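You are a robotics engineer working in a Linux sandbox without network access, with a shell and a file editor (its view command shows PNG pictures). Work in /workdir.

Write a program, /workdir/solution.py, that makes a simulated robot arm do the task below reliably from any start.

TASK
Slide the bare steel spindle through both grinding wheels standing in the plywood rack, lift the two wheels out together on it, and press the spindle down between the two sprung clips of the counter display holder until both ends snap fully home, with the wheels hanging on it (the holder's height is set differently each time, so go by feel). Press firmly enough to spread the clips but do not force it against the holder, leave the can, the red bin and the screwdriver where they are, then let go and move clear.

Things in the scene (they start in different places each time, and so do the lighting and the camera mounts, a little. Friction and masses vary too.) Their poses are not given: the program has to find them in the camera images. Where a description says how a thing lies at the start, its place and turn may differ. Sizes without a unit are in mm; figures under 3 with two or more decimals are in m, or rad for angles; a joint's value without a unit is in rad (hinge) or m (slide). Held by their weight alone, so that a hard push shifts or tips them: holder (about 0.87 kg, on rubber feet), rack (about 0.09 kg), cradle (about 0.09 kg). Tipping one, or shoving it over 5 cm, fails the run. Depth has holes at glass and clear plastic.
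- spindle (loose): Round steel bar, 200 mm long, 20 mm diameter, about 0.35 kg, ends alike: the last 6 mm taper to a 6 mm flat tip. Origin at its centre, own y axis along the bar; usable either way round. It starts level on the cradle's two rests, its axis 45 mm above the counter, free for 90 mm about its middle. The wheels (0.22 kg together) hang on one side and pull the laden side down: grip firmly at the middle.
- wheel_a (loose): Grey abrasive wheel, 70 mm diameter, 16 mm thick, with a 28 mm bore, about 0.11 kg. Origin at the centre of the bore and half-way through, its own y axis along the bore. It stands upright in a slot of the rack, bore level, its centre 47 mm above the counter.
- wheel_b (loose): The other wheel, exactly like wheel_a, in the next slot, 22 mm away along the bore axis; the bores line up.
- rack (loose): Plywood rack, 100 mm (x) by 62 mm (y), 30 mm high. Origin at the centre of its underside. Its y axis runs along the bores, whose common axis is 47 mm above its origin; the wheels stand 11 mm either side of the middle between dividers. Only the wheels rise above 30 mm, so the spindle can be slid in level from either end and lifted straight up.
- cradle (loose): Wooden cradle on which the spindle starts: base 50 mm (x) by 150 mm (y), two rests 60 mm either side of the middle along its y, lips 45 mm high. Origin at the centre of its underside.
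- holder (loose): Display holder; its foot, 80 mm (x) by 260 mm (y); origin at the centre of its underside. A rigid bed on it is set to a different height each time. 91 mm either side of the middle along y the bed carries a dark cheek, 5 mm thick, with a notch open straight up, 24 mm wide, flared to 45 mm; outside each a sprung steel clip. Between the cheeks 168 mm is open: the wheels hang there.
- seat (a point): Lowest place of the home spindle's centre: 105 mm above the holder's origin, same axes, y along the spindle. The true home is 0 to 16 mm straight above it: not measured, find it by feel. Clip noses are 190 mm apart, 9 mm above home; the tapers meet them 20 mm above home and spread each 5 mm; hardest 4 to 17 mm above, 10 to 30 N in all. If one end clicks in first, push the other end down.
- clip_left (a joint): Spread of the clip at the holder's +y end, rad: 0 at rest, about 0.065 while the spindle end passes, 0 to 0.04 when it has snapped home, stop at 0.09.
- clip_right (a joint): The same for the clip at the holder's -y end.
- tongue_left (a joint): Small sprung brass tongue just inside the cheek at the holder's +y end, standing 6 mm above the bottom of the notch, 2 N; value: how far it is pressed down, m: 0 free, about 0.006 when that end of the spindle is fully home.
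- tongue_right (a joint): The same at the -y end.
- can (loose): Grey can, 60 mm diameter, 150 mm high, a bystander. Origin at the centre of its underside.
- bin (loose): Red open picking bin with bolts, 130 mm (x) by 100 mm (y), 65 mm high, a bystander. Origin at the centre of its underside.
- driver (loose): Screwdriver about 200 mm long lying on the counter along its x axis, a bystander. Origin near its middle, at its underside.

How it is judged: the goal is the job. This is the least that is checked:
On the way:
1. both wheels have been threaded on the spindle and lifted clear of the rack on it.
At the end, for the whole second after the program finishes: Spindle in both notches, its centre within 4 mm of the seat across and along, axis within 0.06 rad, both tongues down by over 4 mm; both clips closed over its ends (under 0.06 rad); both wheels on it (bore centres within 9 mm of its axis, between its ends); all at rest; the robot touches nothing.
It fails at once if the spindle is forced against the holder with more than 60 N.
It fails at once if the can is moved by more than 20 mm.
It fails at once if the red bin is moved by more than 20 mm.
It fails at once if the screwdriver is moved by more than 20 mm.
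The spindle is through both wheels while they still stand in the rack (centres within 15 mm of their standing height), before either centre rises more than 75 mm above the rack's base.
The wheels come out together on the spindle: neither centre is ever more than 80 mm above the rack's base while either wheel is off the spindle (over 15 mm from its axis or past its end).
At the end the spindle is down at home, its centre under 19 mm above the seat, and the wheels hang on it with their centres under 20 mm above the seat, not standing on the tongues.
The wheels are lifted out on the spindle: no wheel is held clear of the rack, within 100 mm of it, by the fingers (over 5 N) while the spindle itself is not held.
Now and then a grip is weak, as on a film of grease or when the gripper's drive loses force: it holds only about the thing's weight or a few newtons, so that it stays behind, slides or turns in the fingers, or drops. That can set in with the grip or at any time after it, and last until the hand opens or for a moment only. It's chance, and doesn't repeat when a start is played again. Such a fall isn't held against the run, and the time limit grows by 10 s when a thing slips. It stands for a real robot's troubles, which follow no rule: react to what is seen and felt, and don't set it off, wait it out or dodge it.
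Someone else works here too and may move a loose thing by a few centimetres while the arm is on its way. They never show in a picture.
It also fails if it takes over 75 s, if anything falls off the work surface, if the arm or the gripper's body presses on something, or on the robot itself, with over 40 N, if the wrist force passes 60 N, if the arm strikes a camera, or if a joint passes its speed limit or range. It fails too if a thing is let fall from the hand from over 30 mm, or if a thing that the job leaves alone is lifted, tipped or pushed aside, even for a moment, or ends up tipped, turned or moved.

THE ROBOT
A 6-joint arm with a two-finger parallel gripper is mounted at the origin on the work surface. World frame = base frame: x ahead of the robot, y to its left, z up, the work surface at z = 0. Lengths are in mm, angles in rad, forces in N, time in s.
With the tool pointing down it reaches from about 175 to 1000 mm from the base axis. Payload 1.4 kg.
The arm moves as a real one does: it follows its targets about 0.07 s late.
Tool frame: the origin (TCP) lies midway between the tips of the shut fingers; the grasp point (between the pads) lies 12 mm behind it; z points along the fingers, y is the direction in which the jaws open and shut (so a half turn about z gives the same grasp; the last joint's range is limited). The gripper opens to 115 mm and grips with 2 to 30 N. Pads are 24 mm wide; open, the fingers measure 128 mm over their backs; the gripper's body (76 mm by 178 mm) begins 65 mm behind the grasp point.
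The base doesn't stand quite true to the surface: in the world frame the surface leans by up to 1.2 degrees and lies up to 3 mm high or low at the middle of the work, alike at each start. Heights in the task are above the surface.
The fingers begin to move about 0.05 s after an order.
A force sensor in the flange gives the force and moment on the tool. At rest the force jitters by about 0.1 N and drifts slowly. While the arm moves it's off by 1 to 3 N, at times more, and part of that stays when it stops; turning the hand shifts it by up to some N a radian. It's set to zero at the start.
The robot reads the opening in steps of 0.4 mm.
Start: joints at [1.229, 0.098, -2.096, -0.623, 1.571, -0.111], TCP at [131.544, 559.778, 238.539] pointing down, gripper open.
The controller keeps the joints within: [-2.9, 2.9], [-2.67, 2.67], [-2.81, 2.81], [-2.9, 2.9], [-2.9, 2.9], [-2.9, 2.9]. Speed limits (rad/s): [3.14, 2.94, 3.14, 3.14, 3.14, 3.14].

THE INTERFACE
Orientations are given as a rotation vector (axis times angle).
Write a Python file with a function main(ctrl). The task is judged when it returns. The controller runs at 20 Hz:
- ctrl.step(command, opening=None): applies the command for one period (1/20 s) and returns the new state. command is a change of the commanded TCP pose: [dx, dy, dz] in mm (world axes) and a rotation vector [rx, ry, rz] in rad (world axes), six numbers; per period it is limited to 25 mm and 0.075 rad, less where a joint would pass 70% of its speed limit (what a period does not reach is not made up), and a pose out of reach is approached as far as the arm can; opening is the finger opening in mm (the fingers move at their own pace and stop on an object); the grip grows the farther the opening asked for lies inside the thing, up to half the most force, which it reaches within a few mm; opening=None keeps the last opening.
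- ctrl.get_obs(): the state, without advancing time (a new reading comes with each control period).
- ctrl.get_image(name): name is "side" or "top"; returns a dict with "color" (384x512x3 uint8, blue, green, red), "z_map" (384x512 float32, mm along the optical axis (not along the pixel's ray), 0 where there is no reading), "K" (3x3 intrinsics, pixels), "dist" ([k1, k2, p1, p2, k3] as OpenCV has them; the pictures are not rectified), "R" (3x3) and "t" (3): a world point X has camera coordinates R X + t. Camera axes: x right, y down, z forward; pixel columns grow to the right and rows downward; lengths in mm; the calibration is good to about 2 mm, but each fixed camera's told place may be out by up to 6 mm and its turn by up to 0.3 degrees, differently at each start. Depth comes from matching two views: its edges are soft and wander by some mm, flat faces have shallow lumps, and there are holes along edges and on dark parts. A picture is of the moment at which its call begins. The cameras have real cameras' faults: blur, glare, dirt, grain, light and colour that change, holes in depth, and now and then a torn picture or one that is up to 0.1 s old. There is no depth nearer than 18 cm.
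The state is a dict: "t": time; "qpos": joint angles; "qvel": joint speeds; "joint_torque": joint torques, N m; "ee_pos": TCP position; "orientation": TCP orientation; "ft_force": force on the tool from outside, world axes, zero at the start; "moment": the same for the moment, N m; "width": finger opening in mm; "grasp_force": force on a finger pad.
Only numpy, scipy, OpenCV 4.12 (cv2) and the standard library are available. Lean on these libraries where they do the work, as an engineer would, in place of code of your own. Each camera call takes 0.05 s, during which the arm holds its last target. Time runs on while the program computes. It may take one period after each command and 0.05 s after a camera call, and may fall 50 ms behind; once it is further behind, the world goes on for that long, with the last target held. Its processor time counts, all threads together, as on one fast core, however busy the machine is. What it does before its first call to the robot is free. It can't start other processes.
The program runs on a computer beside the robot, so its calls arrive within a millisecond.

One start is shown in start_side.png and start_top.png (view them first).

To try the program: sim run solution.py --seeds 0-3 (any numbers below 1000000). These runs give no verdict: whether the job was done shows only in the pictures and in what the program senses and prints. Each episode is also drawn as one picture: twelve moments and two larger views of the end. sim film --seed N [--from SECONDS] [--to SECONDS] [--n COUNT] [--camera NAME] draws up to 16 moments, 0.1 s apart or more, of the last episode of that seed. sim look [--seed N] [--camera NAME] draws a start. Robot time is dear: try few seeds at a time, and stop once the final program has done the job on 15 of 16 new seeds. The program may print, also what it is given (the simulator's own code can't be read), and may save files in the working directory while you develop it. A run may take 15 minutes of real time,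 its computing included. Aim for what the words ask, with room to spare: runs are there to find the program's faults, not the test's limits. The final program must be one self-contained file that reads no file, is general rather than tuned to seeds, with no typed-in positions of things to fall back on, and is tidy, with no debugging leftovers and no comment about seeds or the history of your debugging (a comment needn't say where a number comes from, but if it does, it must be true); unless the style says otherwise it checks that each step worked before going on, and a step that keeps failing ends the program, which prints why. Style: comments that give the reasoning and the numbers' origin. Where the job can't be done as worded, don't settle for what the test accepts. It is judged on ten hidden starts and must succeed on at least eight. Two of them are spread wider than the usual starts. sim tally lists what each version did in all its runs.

View /workdir/start_side.png

View /workdir/start_top.png

```bash
cd /workdir; ls -la; sim --help; sim run --help; sim look --help; nproc; python3 -c "import matplotlib; print(1)"; python3 --version
```

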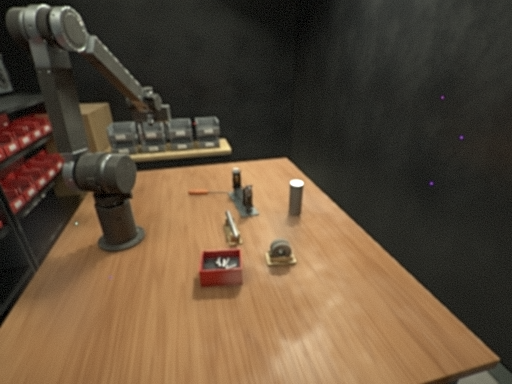

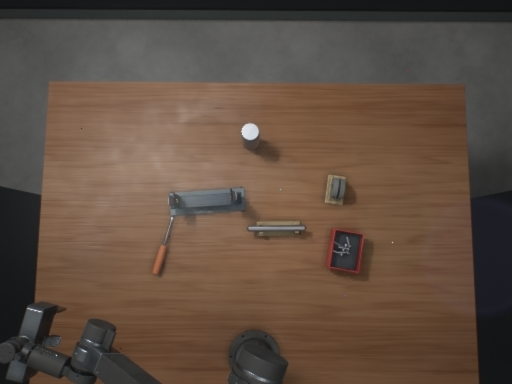

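```text
total 460
drwxr-xr-x  3 agent agent   4096 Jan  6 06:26 .
drwxr-xr-x 23 root  root    4096 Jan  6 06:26 ..
drwxr-xr-x  2 agent agent   4096 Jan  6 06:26 pics
-rw-r--r--  1 agent agent 287270 Jan  1  1970 start_side.png
-rw-r--r--  1 agent agent 166033 Jan  1  1970 start_top.png
usage: sim [-h] {run,look,film,tally} ...

positional arguments:
  {run,look,film,tally}

options:
  -h, --help            show this help message and exit
usage: sim run [-h] [--seeds SEEDS] [--film] program

positional arguments:
  program

options:
  -h, --help     show this help message and exit
  --seeds SEEDS
  --film
usage: sim look [-h] [--seed SEED] [--camera CAMERA]

options:
  -h, --help       show this help message and exit
  --seed SEED
  --camera CAMERA
4
Python 3.13.15
Traceback (most recent call last):
  File "<string>", line 1, in <module>
    import matplotlib; print(1)
    ^^^^^^^^^^^^^^^^^
ModuleNotFoundError: No module named 'matplotlib'
```

```bash
cd /workdir; mkdir -p data; cat > grab.py <<'E'
import numpy as np, pickle, time, os
def main(ctrl):
    o=ctrl.get_obs(); 
    d={'obs':o,'top':[ctrl.get_image('top') for i in range(5)],'side':[ctrl.get_image('side') for i in range(5)]}
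    n=len(os.listdir('data'))
    pickle.dump(d,open('data/g%02d_%d.pk'%(n,time.time_ns()%100000),'wb'))
    print(o)
    for c in('top','side'):
        print({k:v for k,v in d[c][0].items() if k not in('color','z_map')})
E
time sim run grab.py --seeds 0-1; ls data pics; sim film --help; sim tally
```

```text
seed 0: ran (1.8 s)
  peaks (forces smoothed over 0.04 s; joint_speed as a share of its limit): {'wrist_N': 0.04, 'joint_speed': 0.0}
  printed:
    {'t': 0.0, 'qpos': array([ 1.22859902,  0.09857351, -2.09572125, -0.62241703,  1.57079968,
           -0.11140347]), 'qvel': array([ 0.00080975, -0.000218  , -0.00131784, -0.00033116, -0.00129618,
            0.00026391]), 'joint_torque': array([-8.58175867e-03, -1.73133428e+01,  1.53243716e+01, -2.29497232e+00,
           -8.05171067e-04,  2.95706214e-03]), 'ee_pos': array([131.49777647, 559.64782162, 238.06186579]), 'orientation': array([ 2.46199869e+00,  1.95053372e+00, -1.44300130e-03]), 'ft_force': array([0., 0., 0.]), 'moment': array([-3.41022949e-05, -4.79830184e-04,  2.90254268e-04]), 'grasp_force': 0.0, 'width': 114.91200000000002}
    {'K': array([[428.312,   0.   , 255.5  ],
           [  0.   , 428.312, 191.5  ],
           [  0.   ,   0.   ,   1.   ]]), 'dist': array([0., 0., 0., 0., 0.]), 'R': array([[ 0.01103648, -0.99986757,  0.0119597 ],
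           [-0.99230744, -0.01242633, -0.12317275],
           [ 0.12330505, -0.01050831, -0.99231318]]), 't': array([ -31.71843254,  549.82273774, 1417.56864348])}
    {'K': array([[279.65866667,   0.        , 255.64933333],
           [  0.        , 279.65866667, 197.23866667],
           [  0.        ,   0.        ,   1.        ]]), 'dist': array([0., 0., 0., 0., 0.]), 'R': array([[ 0.96746129, -0.25280694, -0.01035918],
           [-0.13095474, -0.46527583, -0.87542519],
           [ 0.21649369,  0.84829656, -0.48324262]]), 't': array([-533.64842321,  137.74601371, 1103.56279109])}
seed 1: ran (1.8 s)
  peaks (forces smoothed over 0.04 s; joint_speed as a share of its limit): {'wrist_N': 0.04, 'joint_speed': 0.0}
  printed:
    {'t': 0.0, 'qpos': array([ 1.22860074,  0.09857509, -2.09572365, -0.62241874,  1.57080017,
           -0.11139892]), 'qvel': array([-8.98820894e-05,  4.16178379e-04, -1.12596905e-03,  1.56138107e-04,
            1.20721433e-03,  1.39903961e-03]), 'joint_torque': array([-6.96930651e-03, -1.73230933e+01,  1.53280518e+01, -2.29386806e+00,
            7.41152631e-03,  6.90712895e-03]), 'ee_pos': array([131.49643865, 559.64730159, 238.059985  ]), 'orientation': array([ 2.46200083e+00,  1.95052974e+00, -1.44641673e-03]), 'ft_force': array([0., 0., 0.]), 'moment': array([0.0055615 , 0.00370746, 0.00209564]), 'grasp_force': 0.0, 'width': 114.91200000000002}
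    {'K': array([[428.312,   0.   , 255.5  ],
           [  0.   , 428.312, 191.5  ],
           [  0.   ,   0.   ,   1.   ]]), 'dist': array([0., 0., 0., 0., 0.]), 'R': array([[ 0.01425129, -0.99936624,  0.03261922],
           [-0.99178981, -0.01827436, -0.12656628],
           [ 0.12708216, -0.03054768, -0.99142169]]), 't': array([ -42.31697103,  551.98407773, 1397.16454599])}
    {'K': array([[279.65866667,   0.        , 255.64933333],
           [  0.        , 279.65866667, 197.23866667],
           [  0.        ,   0.        ,   1.        ]]), 'dist': array([0., 0., 0., 0., 0.]), 'R': array([[ 0.97584291, -0.21842573, -0.00456271],
           [-0.10717985, -0.46043122, -0.88120121],
           [ 0.19037621,  0.86040298, -0.47271938]]), 't': array([-521.92978554,  136.24675358, 1113.7942463 ])}
2 run
data:
g00_83009.pk
g01_54483.pk

pics:
usage: sim film [-h] [--seed SEED] [--from START] [--to STOP] [--n N]
                [--camera CAMERA]

options:
  -h, --help       show this help message and exit
  --seed SEED
  --from START
  --to STOP
  --n N
  --camera CAMERA
version 1, grab.py: 2 runs, on seeds 0-1; peak wrist force 0 N, highest fall 0 mm, largest shift of a thing to be left alone 0 mm
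The program as it stands hasn't run.

real	0m5.779s
user	0m0.025s
sys	0m0.004s
```

```bash
cd /workdir; sim run grab.py --seeds 2-9 | grep ^seed; cat > v.py <<'E'
import pickle,glob,numpy as np,cv2
fs=sorted(glob.glob('data/g*.pk'))
ims=[pickle.load(open(f,'rb')) for f in fs]
t=[d['top'][0]['color'] for d in ims[1:]]
cv2.imwrite('a.png',np.vstack([np.hstack(t[i*3:i*3+3]) for i in range(3)]))
d=ims[0]
out=[]
for cam,(x0,x1,y0,y1) in (('top',(140,380,110,290)),('side',(170,330,160,280))):
    c=d[cam][0]; c=c
    z=c['z_map'];K=c['K'];v,u=np.mgrid[:384,:512]
    P=np.stack([(u-K[0,2])/K[0,0]*z,(v-K[1,2])/K[1,1]*z,z],-1); W=(P-c['t'])@c['R']
    h=cv2.applyColorMap(np.clip((W[...,2]+20)*255/160,0,255).astype(np.uint8),cv2.COLORMAP_TURBO);h[z==0]=0
    out.append(np.hstack([cv2.resize(i[y0:y1,x0:x1],(960,720),interpolation=cv2.INTER_NEAREST) for i in(c['color'],h)]))
cv2.imwrite('b.png',np.vstack(out))
E
python3 v.py; ls pics
```

View /workdir/a.png

View /workdir/b.png

```text
seed 2: ran (1.8 s)
seed 3: ran (1.8 s)
seed 4: ran (1.8 s)
seed 5: ran (1.8 s)
seed 6: ran (1.8 s)
seed 7: ran (1.8 s)
seed 8: ran (1.8 s)
seed 9: ran (1.8 s)
```

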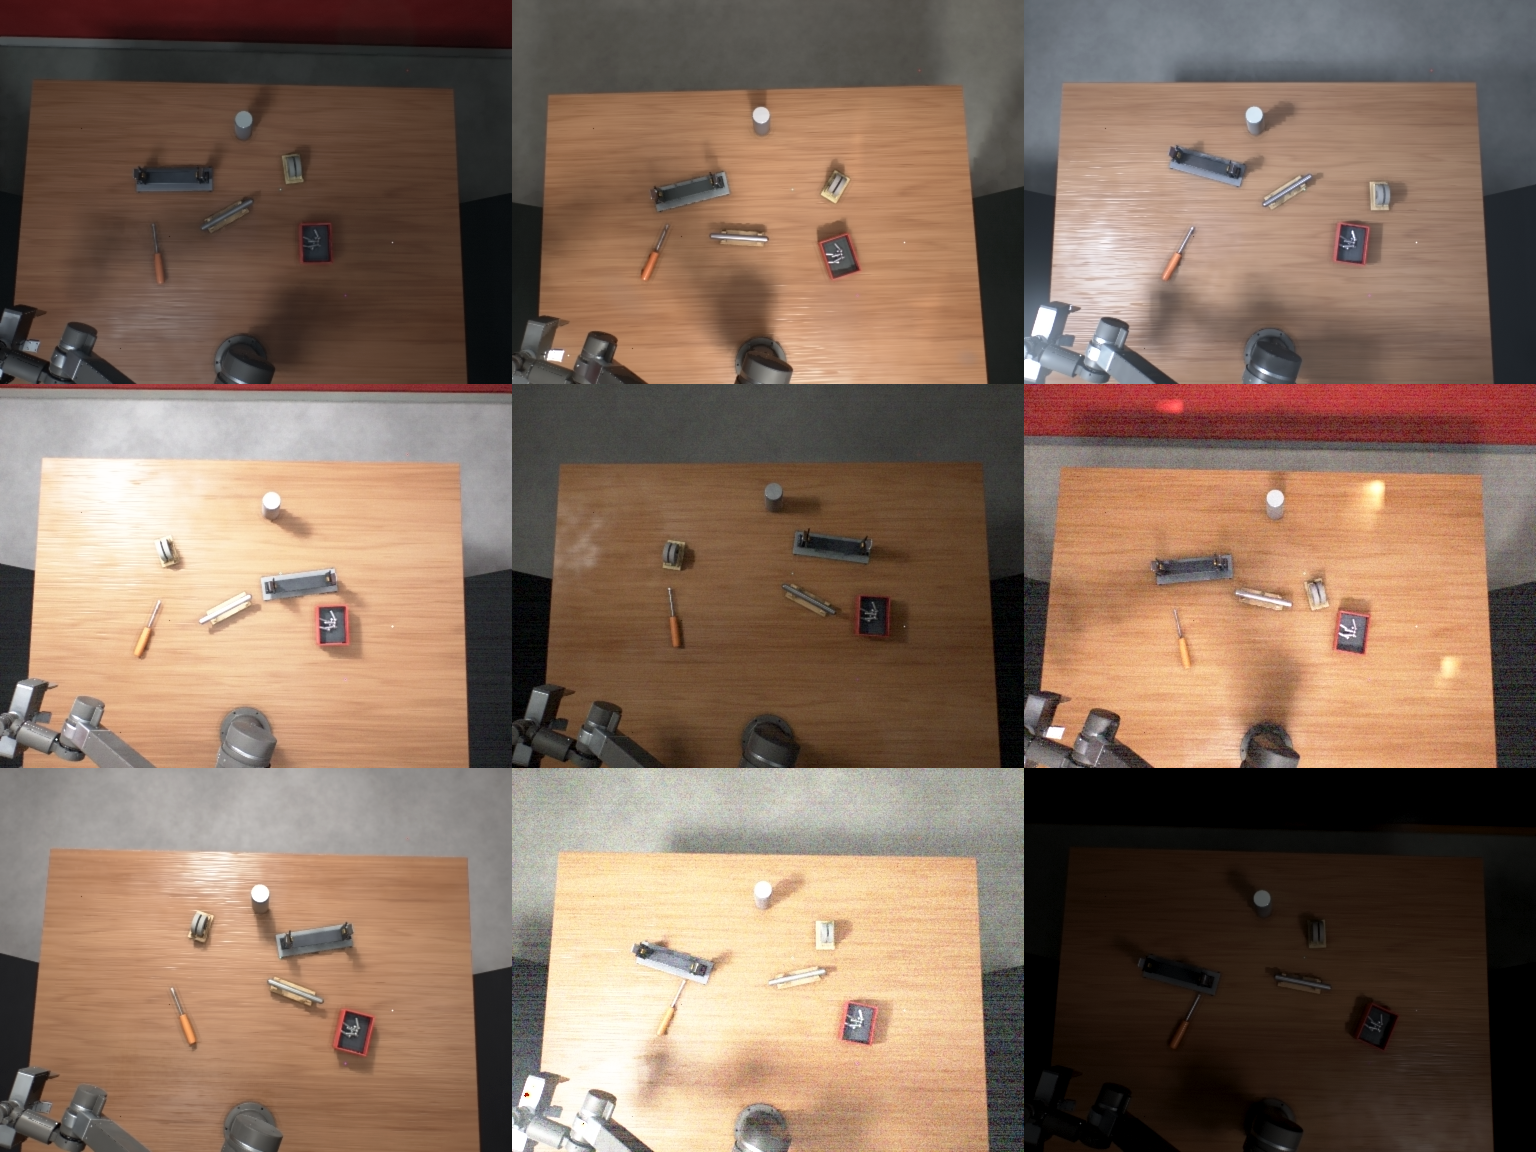

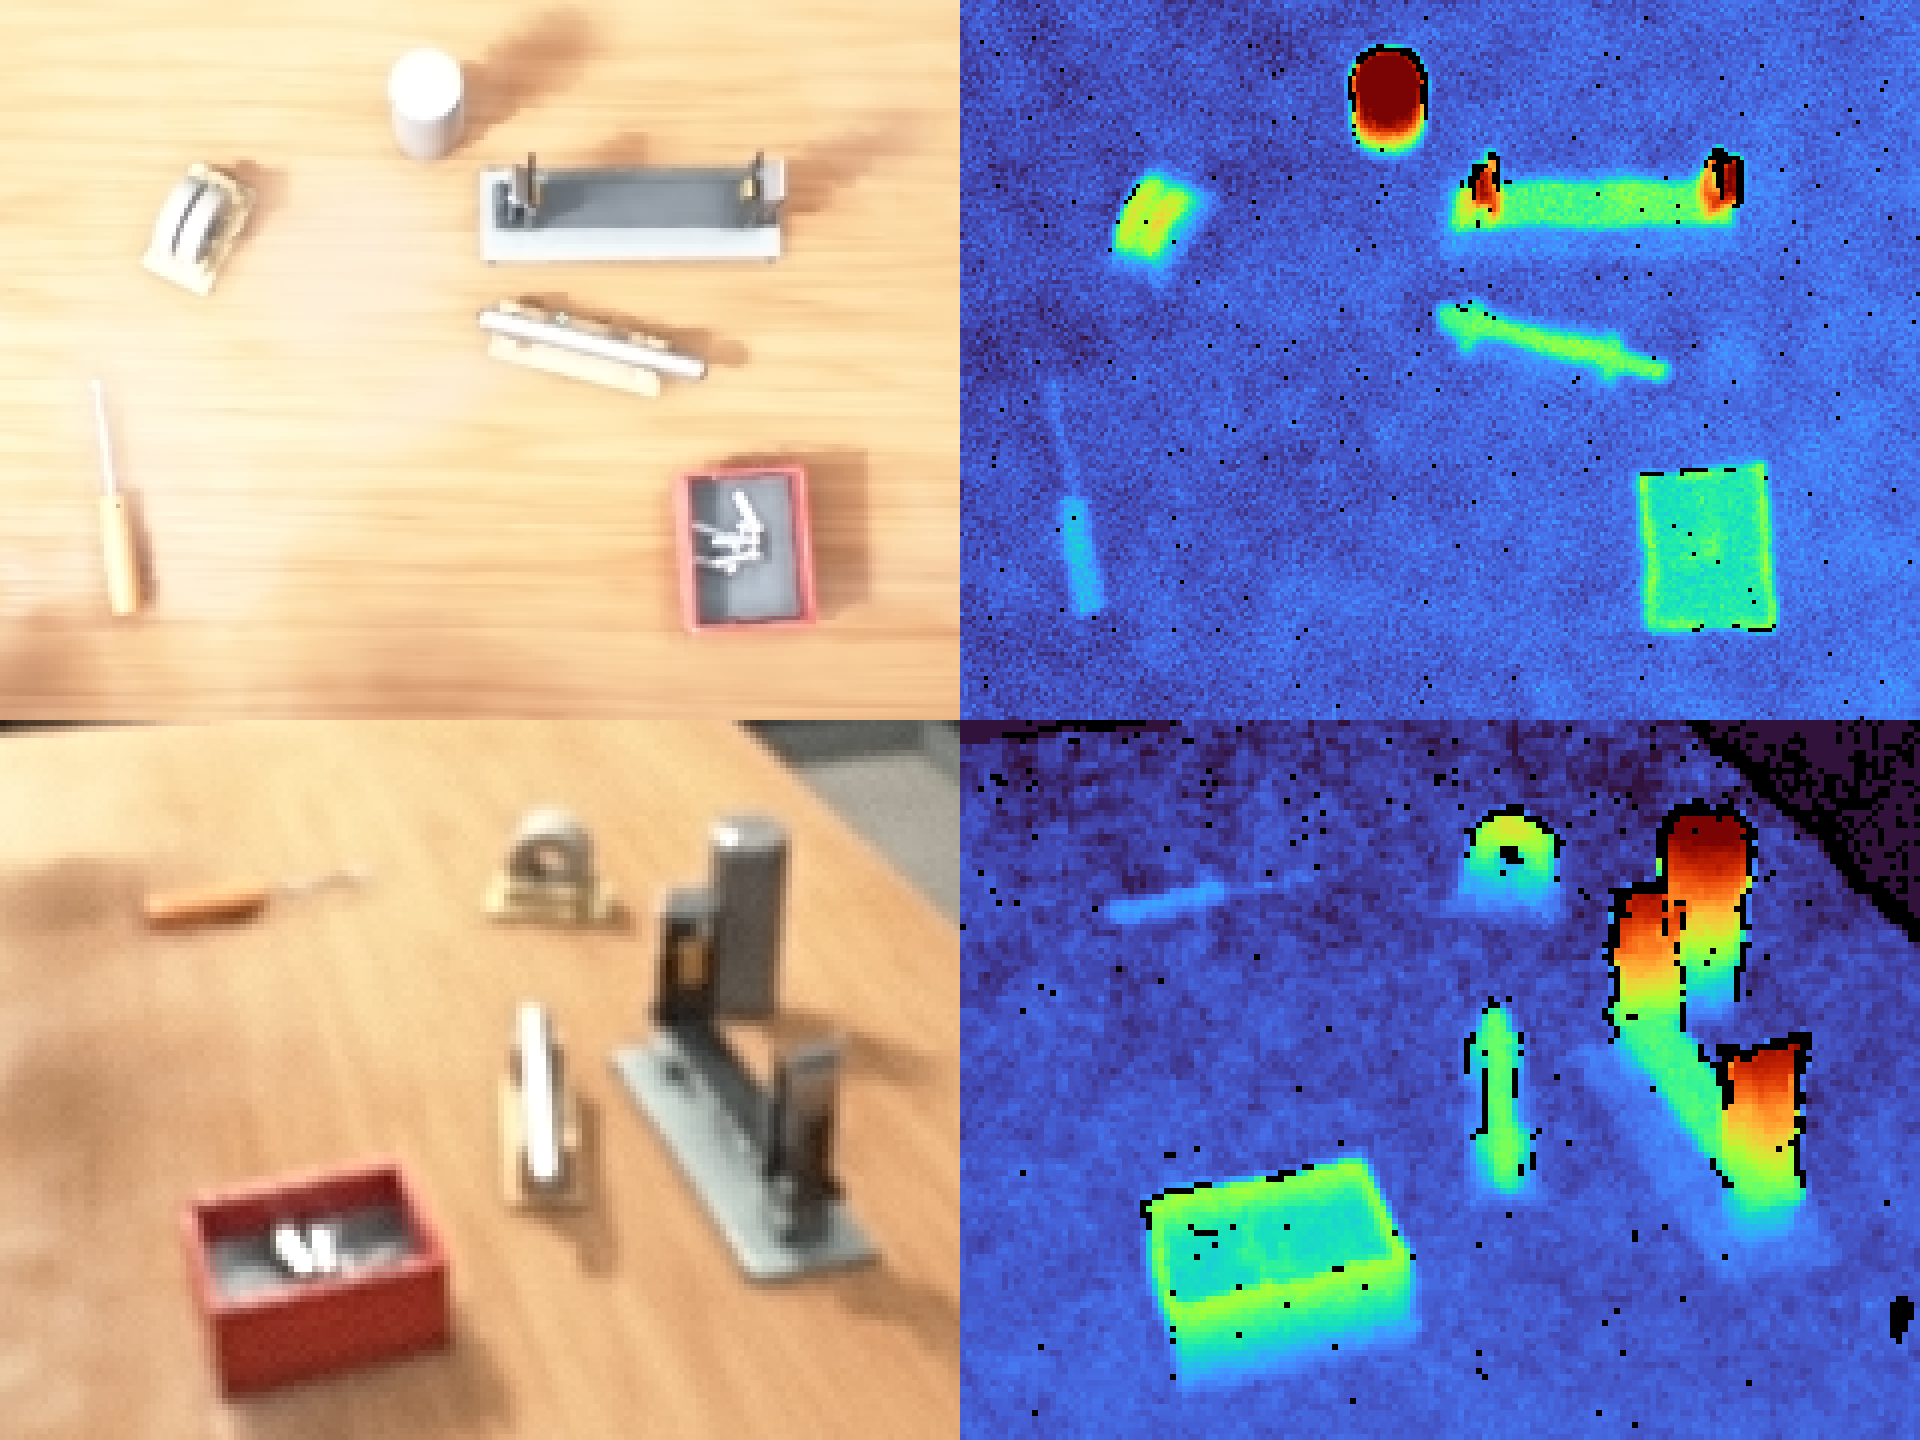

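```bash
cd /workdir; cat > v.py <<'E'
import pickle,glob,numpy as np,cv2
fs=sorted(glob.glob('data/g*.pk'))
ims=[pickle.load(open(f,'rb')) for f in fs]
def cloud(c,z):
    K=c['K'];v,u=np.mgrid[:384,:512]
    P=np.stack([(u-K[0,2])/K[0,0]*z,(v-K[1,2])/K[1,1]*z,z],-1); return (P-c['t'])@c['R']
out=[]
for d in ims:
  for cam in('side','top'):
    Z=np.array([c['z_map'] for c in d[cam]]);n=(Z>0).sum(0);z=Z.sum(0)/np.maximum(n,1)
    W=cloud(d[cam][0],z)
    m=(n==5)&(W[...,0]>200)&(W[...,0]<850)&(abs(W[...,1])<500)&(abs(W[...,2])<25)
    m0=m.copy()
    for i in range(5):
        A=np.c_[W[m][:,0]-500,W[m][:,1],np.ones(m.sum())];p=np.linalg.lstsq(A,W[m][:,2],rcond=None)[0]
        H=W[...,2]-(p[0]*(W[...,0]-500)+p[1]*W[...,1]+p[2]); m=m0&(abs(H)<5)
    print(cam,np.round(p*[57.3,57.3,1],2),'sd',H[m].std().round(2),'temporal',Z[:,m].std(0,ddof=1).mean().round(2),'cam',(-d[cam][0]['R'].T@d[cam][0]['t']).round(), d[cam][0]['dist'])
  h=cv2.applyColorMap(np.clip((H+10)*255/160,0,255).astype(np.uint8),cv2.COLORMAP_TURBO);h[n<3]=0
  out.append(cv2.resize(h[90:290,110:400],None,fx=2.2,fy=2.2,interpolation=cv2.INTER_NEAREST))
t=out[1:]
cv2.imwrite('a.png',np.vstack([np.hstack(t[i*3:i*3+3]) for i in range(3)]))
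E
python3 v.py; sim look --seed 2; sim look --seed 2 --camera x; ls pics
```

View /workdir/a.png

```text
side [-0.31 -0.56 -6.18] sd 1.45 temporal 3.33 cam [  295. -1007.   648.] [0. 0. 0. 0. 0.]
top [-0.18 -0.67 -2.8 ] sd 1.95 temporal 3.21 cam [ 371.  -10. 1475.] [0. 0. 0. 0. 0.]
side [-0.17 -0.65 -9.39] sd 1.44 temporal 3.26 cam [  312. -1010.   644.] [0. 0. 0. 0. 0.]
top [-0.   -0.41 -6.83] sd 1.9 temporal 3.15 cam [ 371.   10. 1456.] [0. 0. 0. 0. 0.]
side [-0.16 -0.6  -4.77] sd 1.38 temporal 3.31 cam [ 288. -998.  642.] [0. 0. 0. 0. 0.]
top [-0.12 -0.6  -8.65] sd 1.92 temporal 3.24 cam [ 387.  -18. 1481.] [0. 0. 0. 0. 0.]
side [ 0.08 -0.54  1.5 ] sd 1.45 temporal 3.42 cam [  302. -1010.   662.] [0. 0. 0. 0. 0.]
top [-0.07 -0.68 -4.86] sd 1.98 temporal 3.25 cam [ 374.  -10. 1488.] [0. 0. 0. 0. 0.]
side [ 0.04 -0.9  -7.44] sd 1.45 temporal 3.25 cam [ 313. -997.  641.] [0. 0. 0. 0. 0.]
top [-0.14 -0.91 -3.97] sd 1.94 temporal 3.24 cam [ 397.  -21. 1491.] [0. 0. 0. 0. 0.]
side [ 0.22 -0.6  -0.97] sd 1.42 temporal 3.34 cam [ 297. -999.  652.] [0. 0. 0. 0. 0.]
top [-0.02 -0.6  -0.11] sd 1.92 temporal 3.13 cam [ 368.  -18. 1458.] [0. 0. 0. 0. 0.]
side [ 0.14 -0.71 -2.28] sd 1.36 temporal 3.13 cam [ 297. -983.  635.] [0. 0. 0. 0. 0.]
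top [ 0.05 -0.84 -2.44] sd 1.9 temporal 3.13 cam [ 366.   -6. 1455.] [0. 0. 0. 0. 0.]
side [-0.   -0.67 -1.22] sd 1.46 temporal 3.38 cam [  288. -1013.   642.] [0. 0. 0. 0. 0.]
top [ 0.18 -0.72 -2.73] sd 1.91 temporal 3.18 cam [ 355.  -10. 1465.] [0. 0. 0. 0. 0.]
side [-0.19 -0.46 -4.57] sd 1.44 temporal 3.26 cam [ 288. -986.  646.] [0. 0. 0. 0. 0.]
top [ 0.01 -0.7  -0.57] sd 1.93 temporal 3.18 cam [ 385.  -15. 1474.] [0. 0. 0. 0. 0.]
side [-0.08 -0.84 -4.85] sd 1.37 temporal 3.29 cam [ 320. -989.  643.] [0. 0. 0. 0. 0.]
top [-0.07 -0.74  0.83] sd 1.93 temporal 3.23 cam [ 370.    4. 1491.] [0. 0. 0. 0. 0.]
picture: /workdir/pics/look_1.png
look_1.png
refused: cameras: side, top
```

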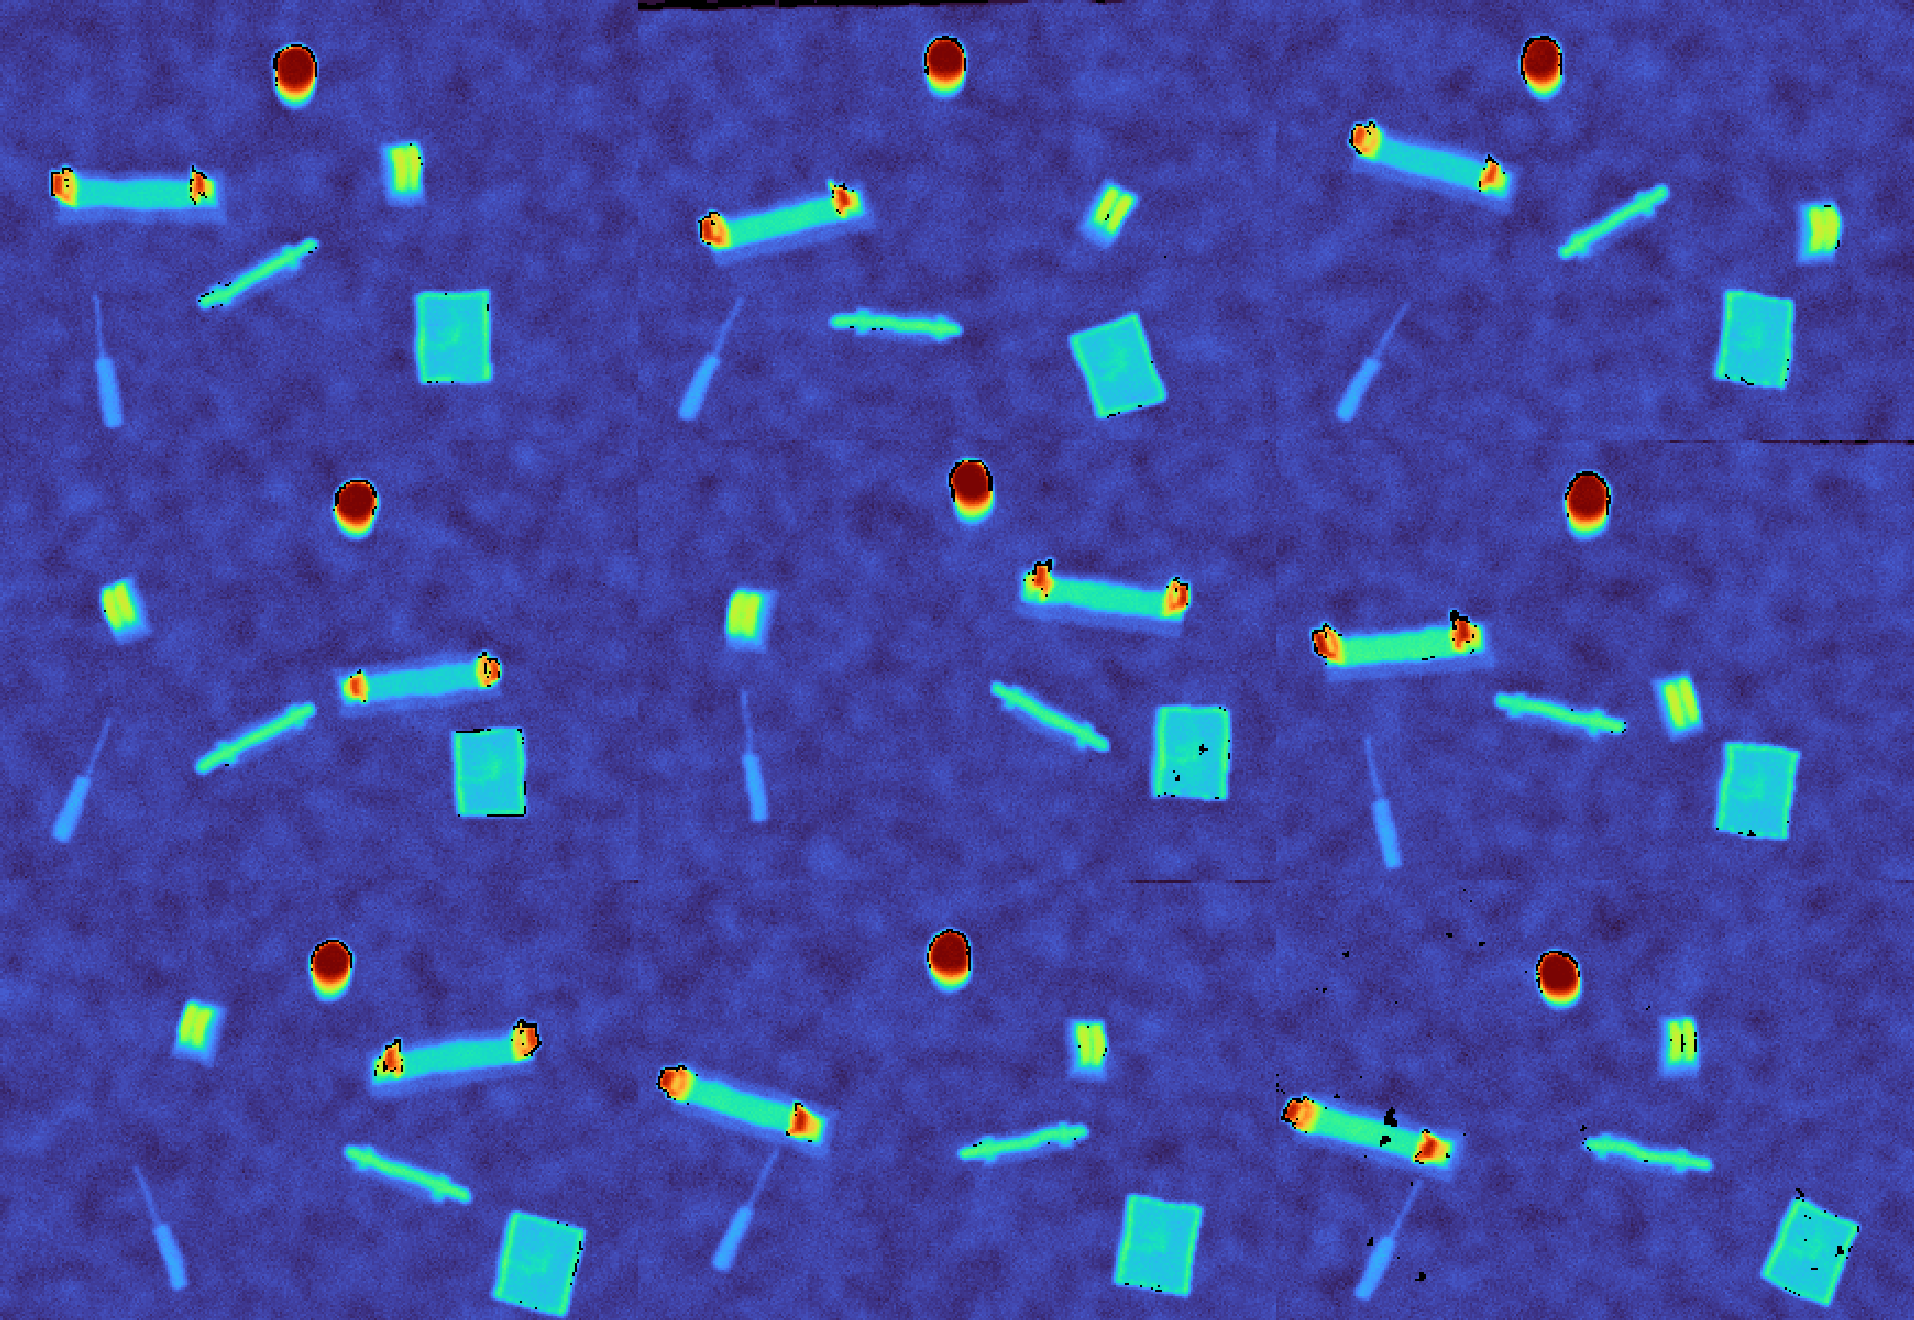

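View /workdir/pics/look_1.png

```bash
cd /workdir; cat > v2.py <<'E'
import pickle,glob,numpy as np,cv2
fs=sorted(glob.glob('data/g*.pk'))
ims=[pickle.load(open(f,'rb')) for f in fs]
out=[]
for k in (2,4,8,9):
  d=ims[k];row=[]
  for cam,(x0,x1,y0,y1) in (('top',(110,350,140,260)),('side',(190,330,160,280))):
    c=np.mean([i['color'] for i in d[cam]],0)[y0:y1,x0:x1]
    c=np.clip((c/np.percentile(c,99.5))**.8*255,0,255).astype(np.uint8)
    row.append(cv2.resize(c,None,fx=5,fy=5,interpolation=cv2.INTER_CUBIC))
  out.append(np.hstack(row))
cv2.imwrite('a.png',np.vstack(out[:2]));cv2.imwrite('b.png',np.vstack(out[2:]))
E
python3 v2.py
```

View /workdir/a.png

View /workdir/b.png

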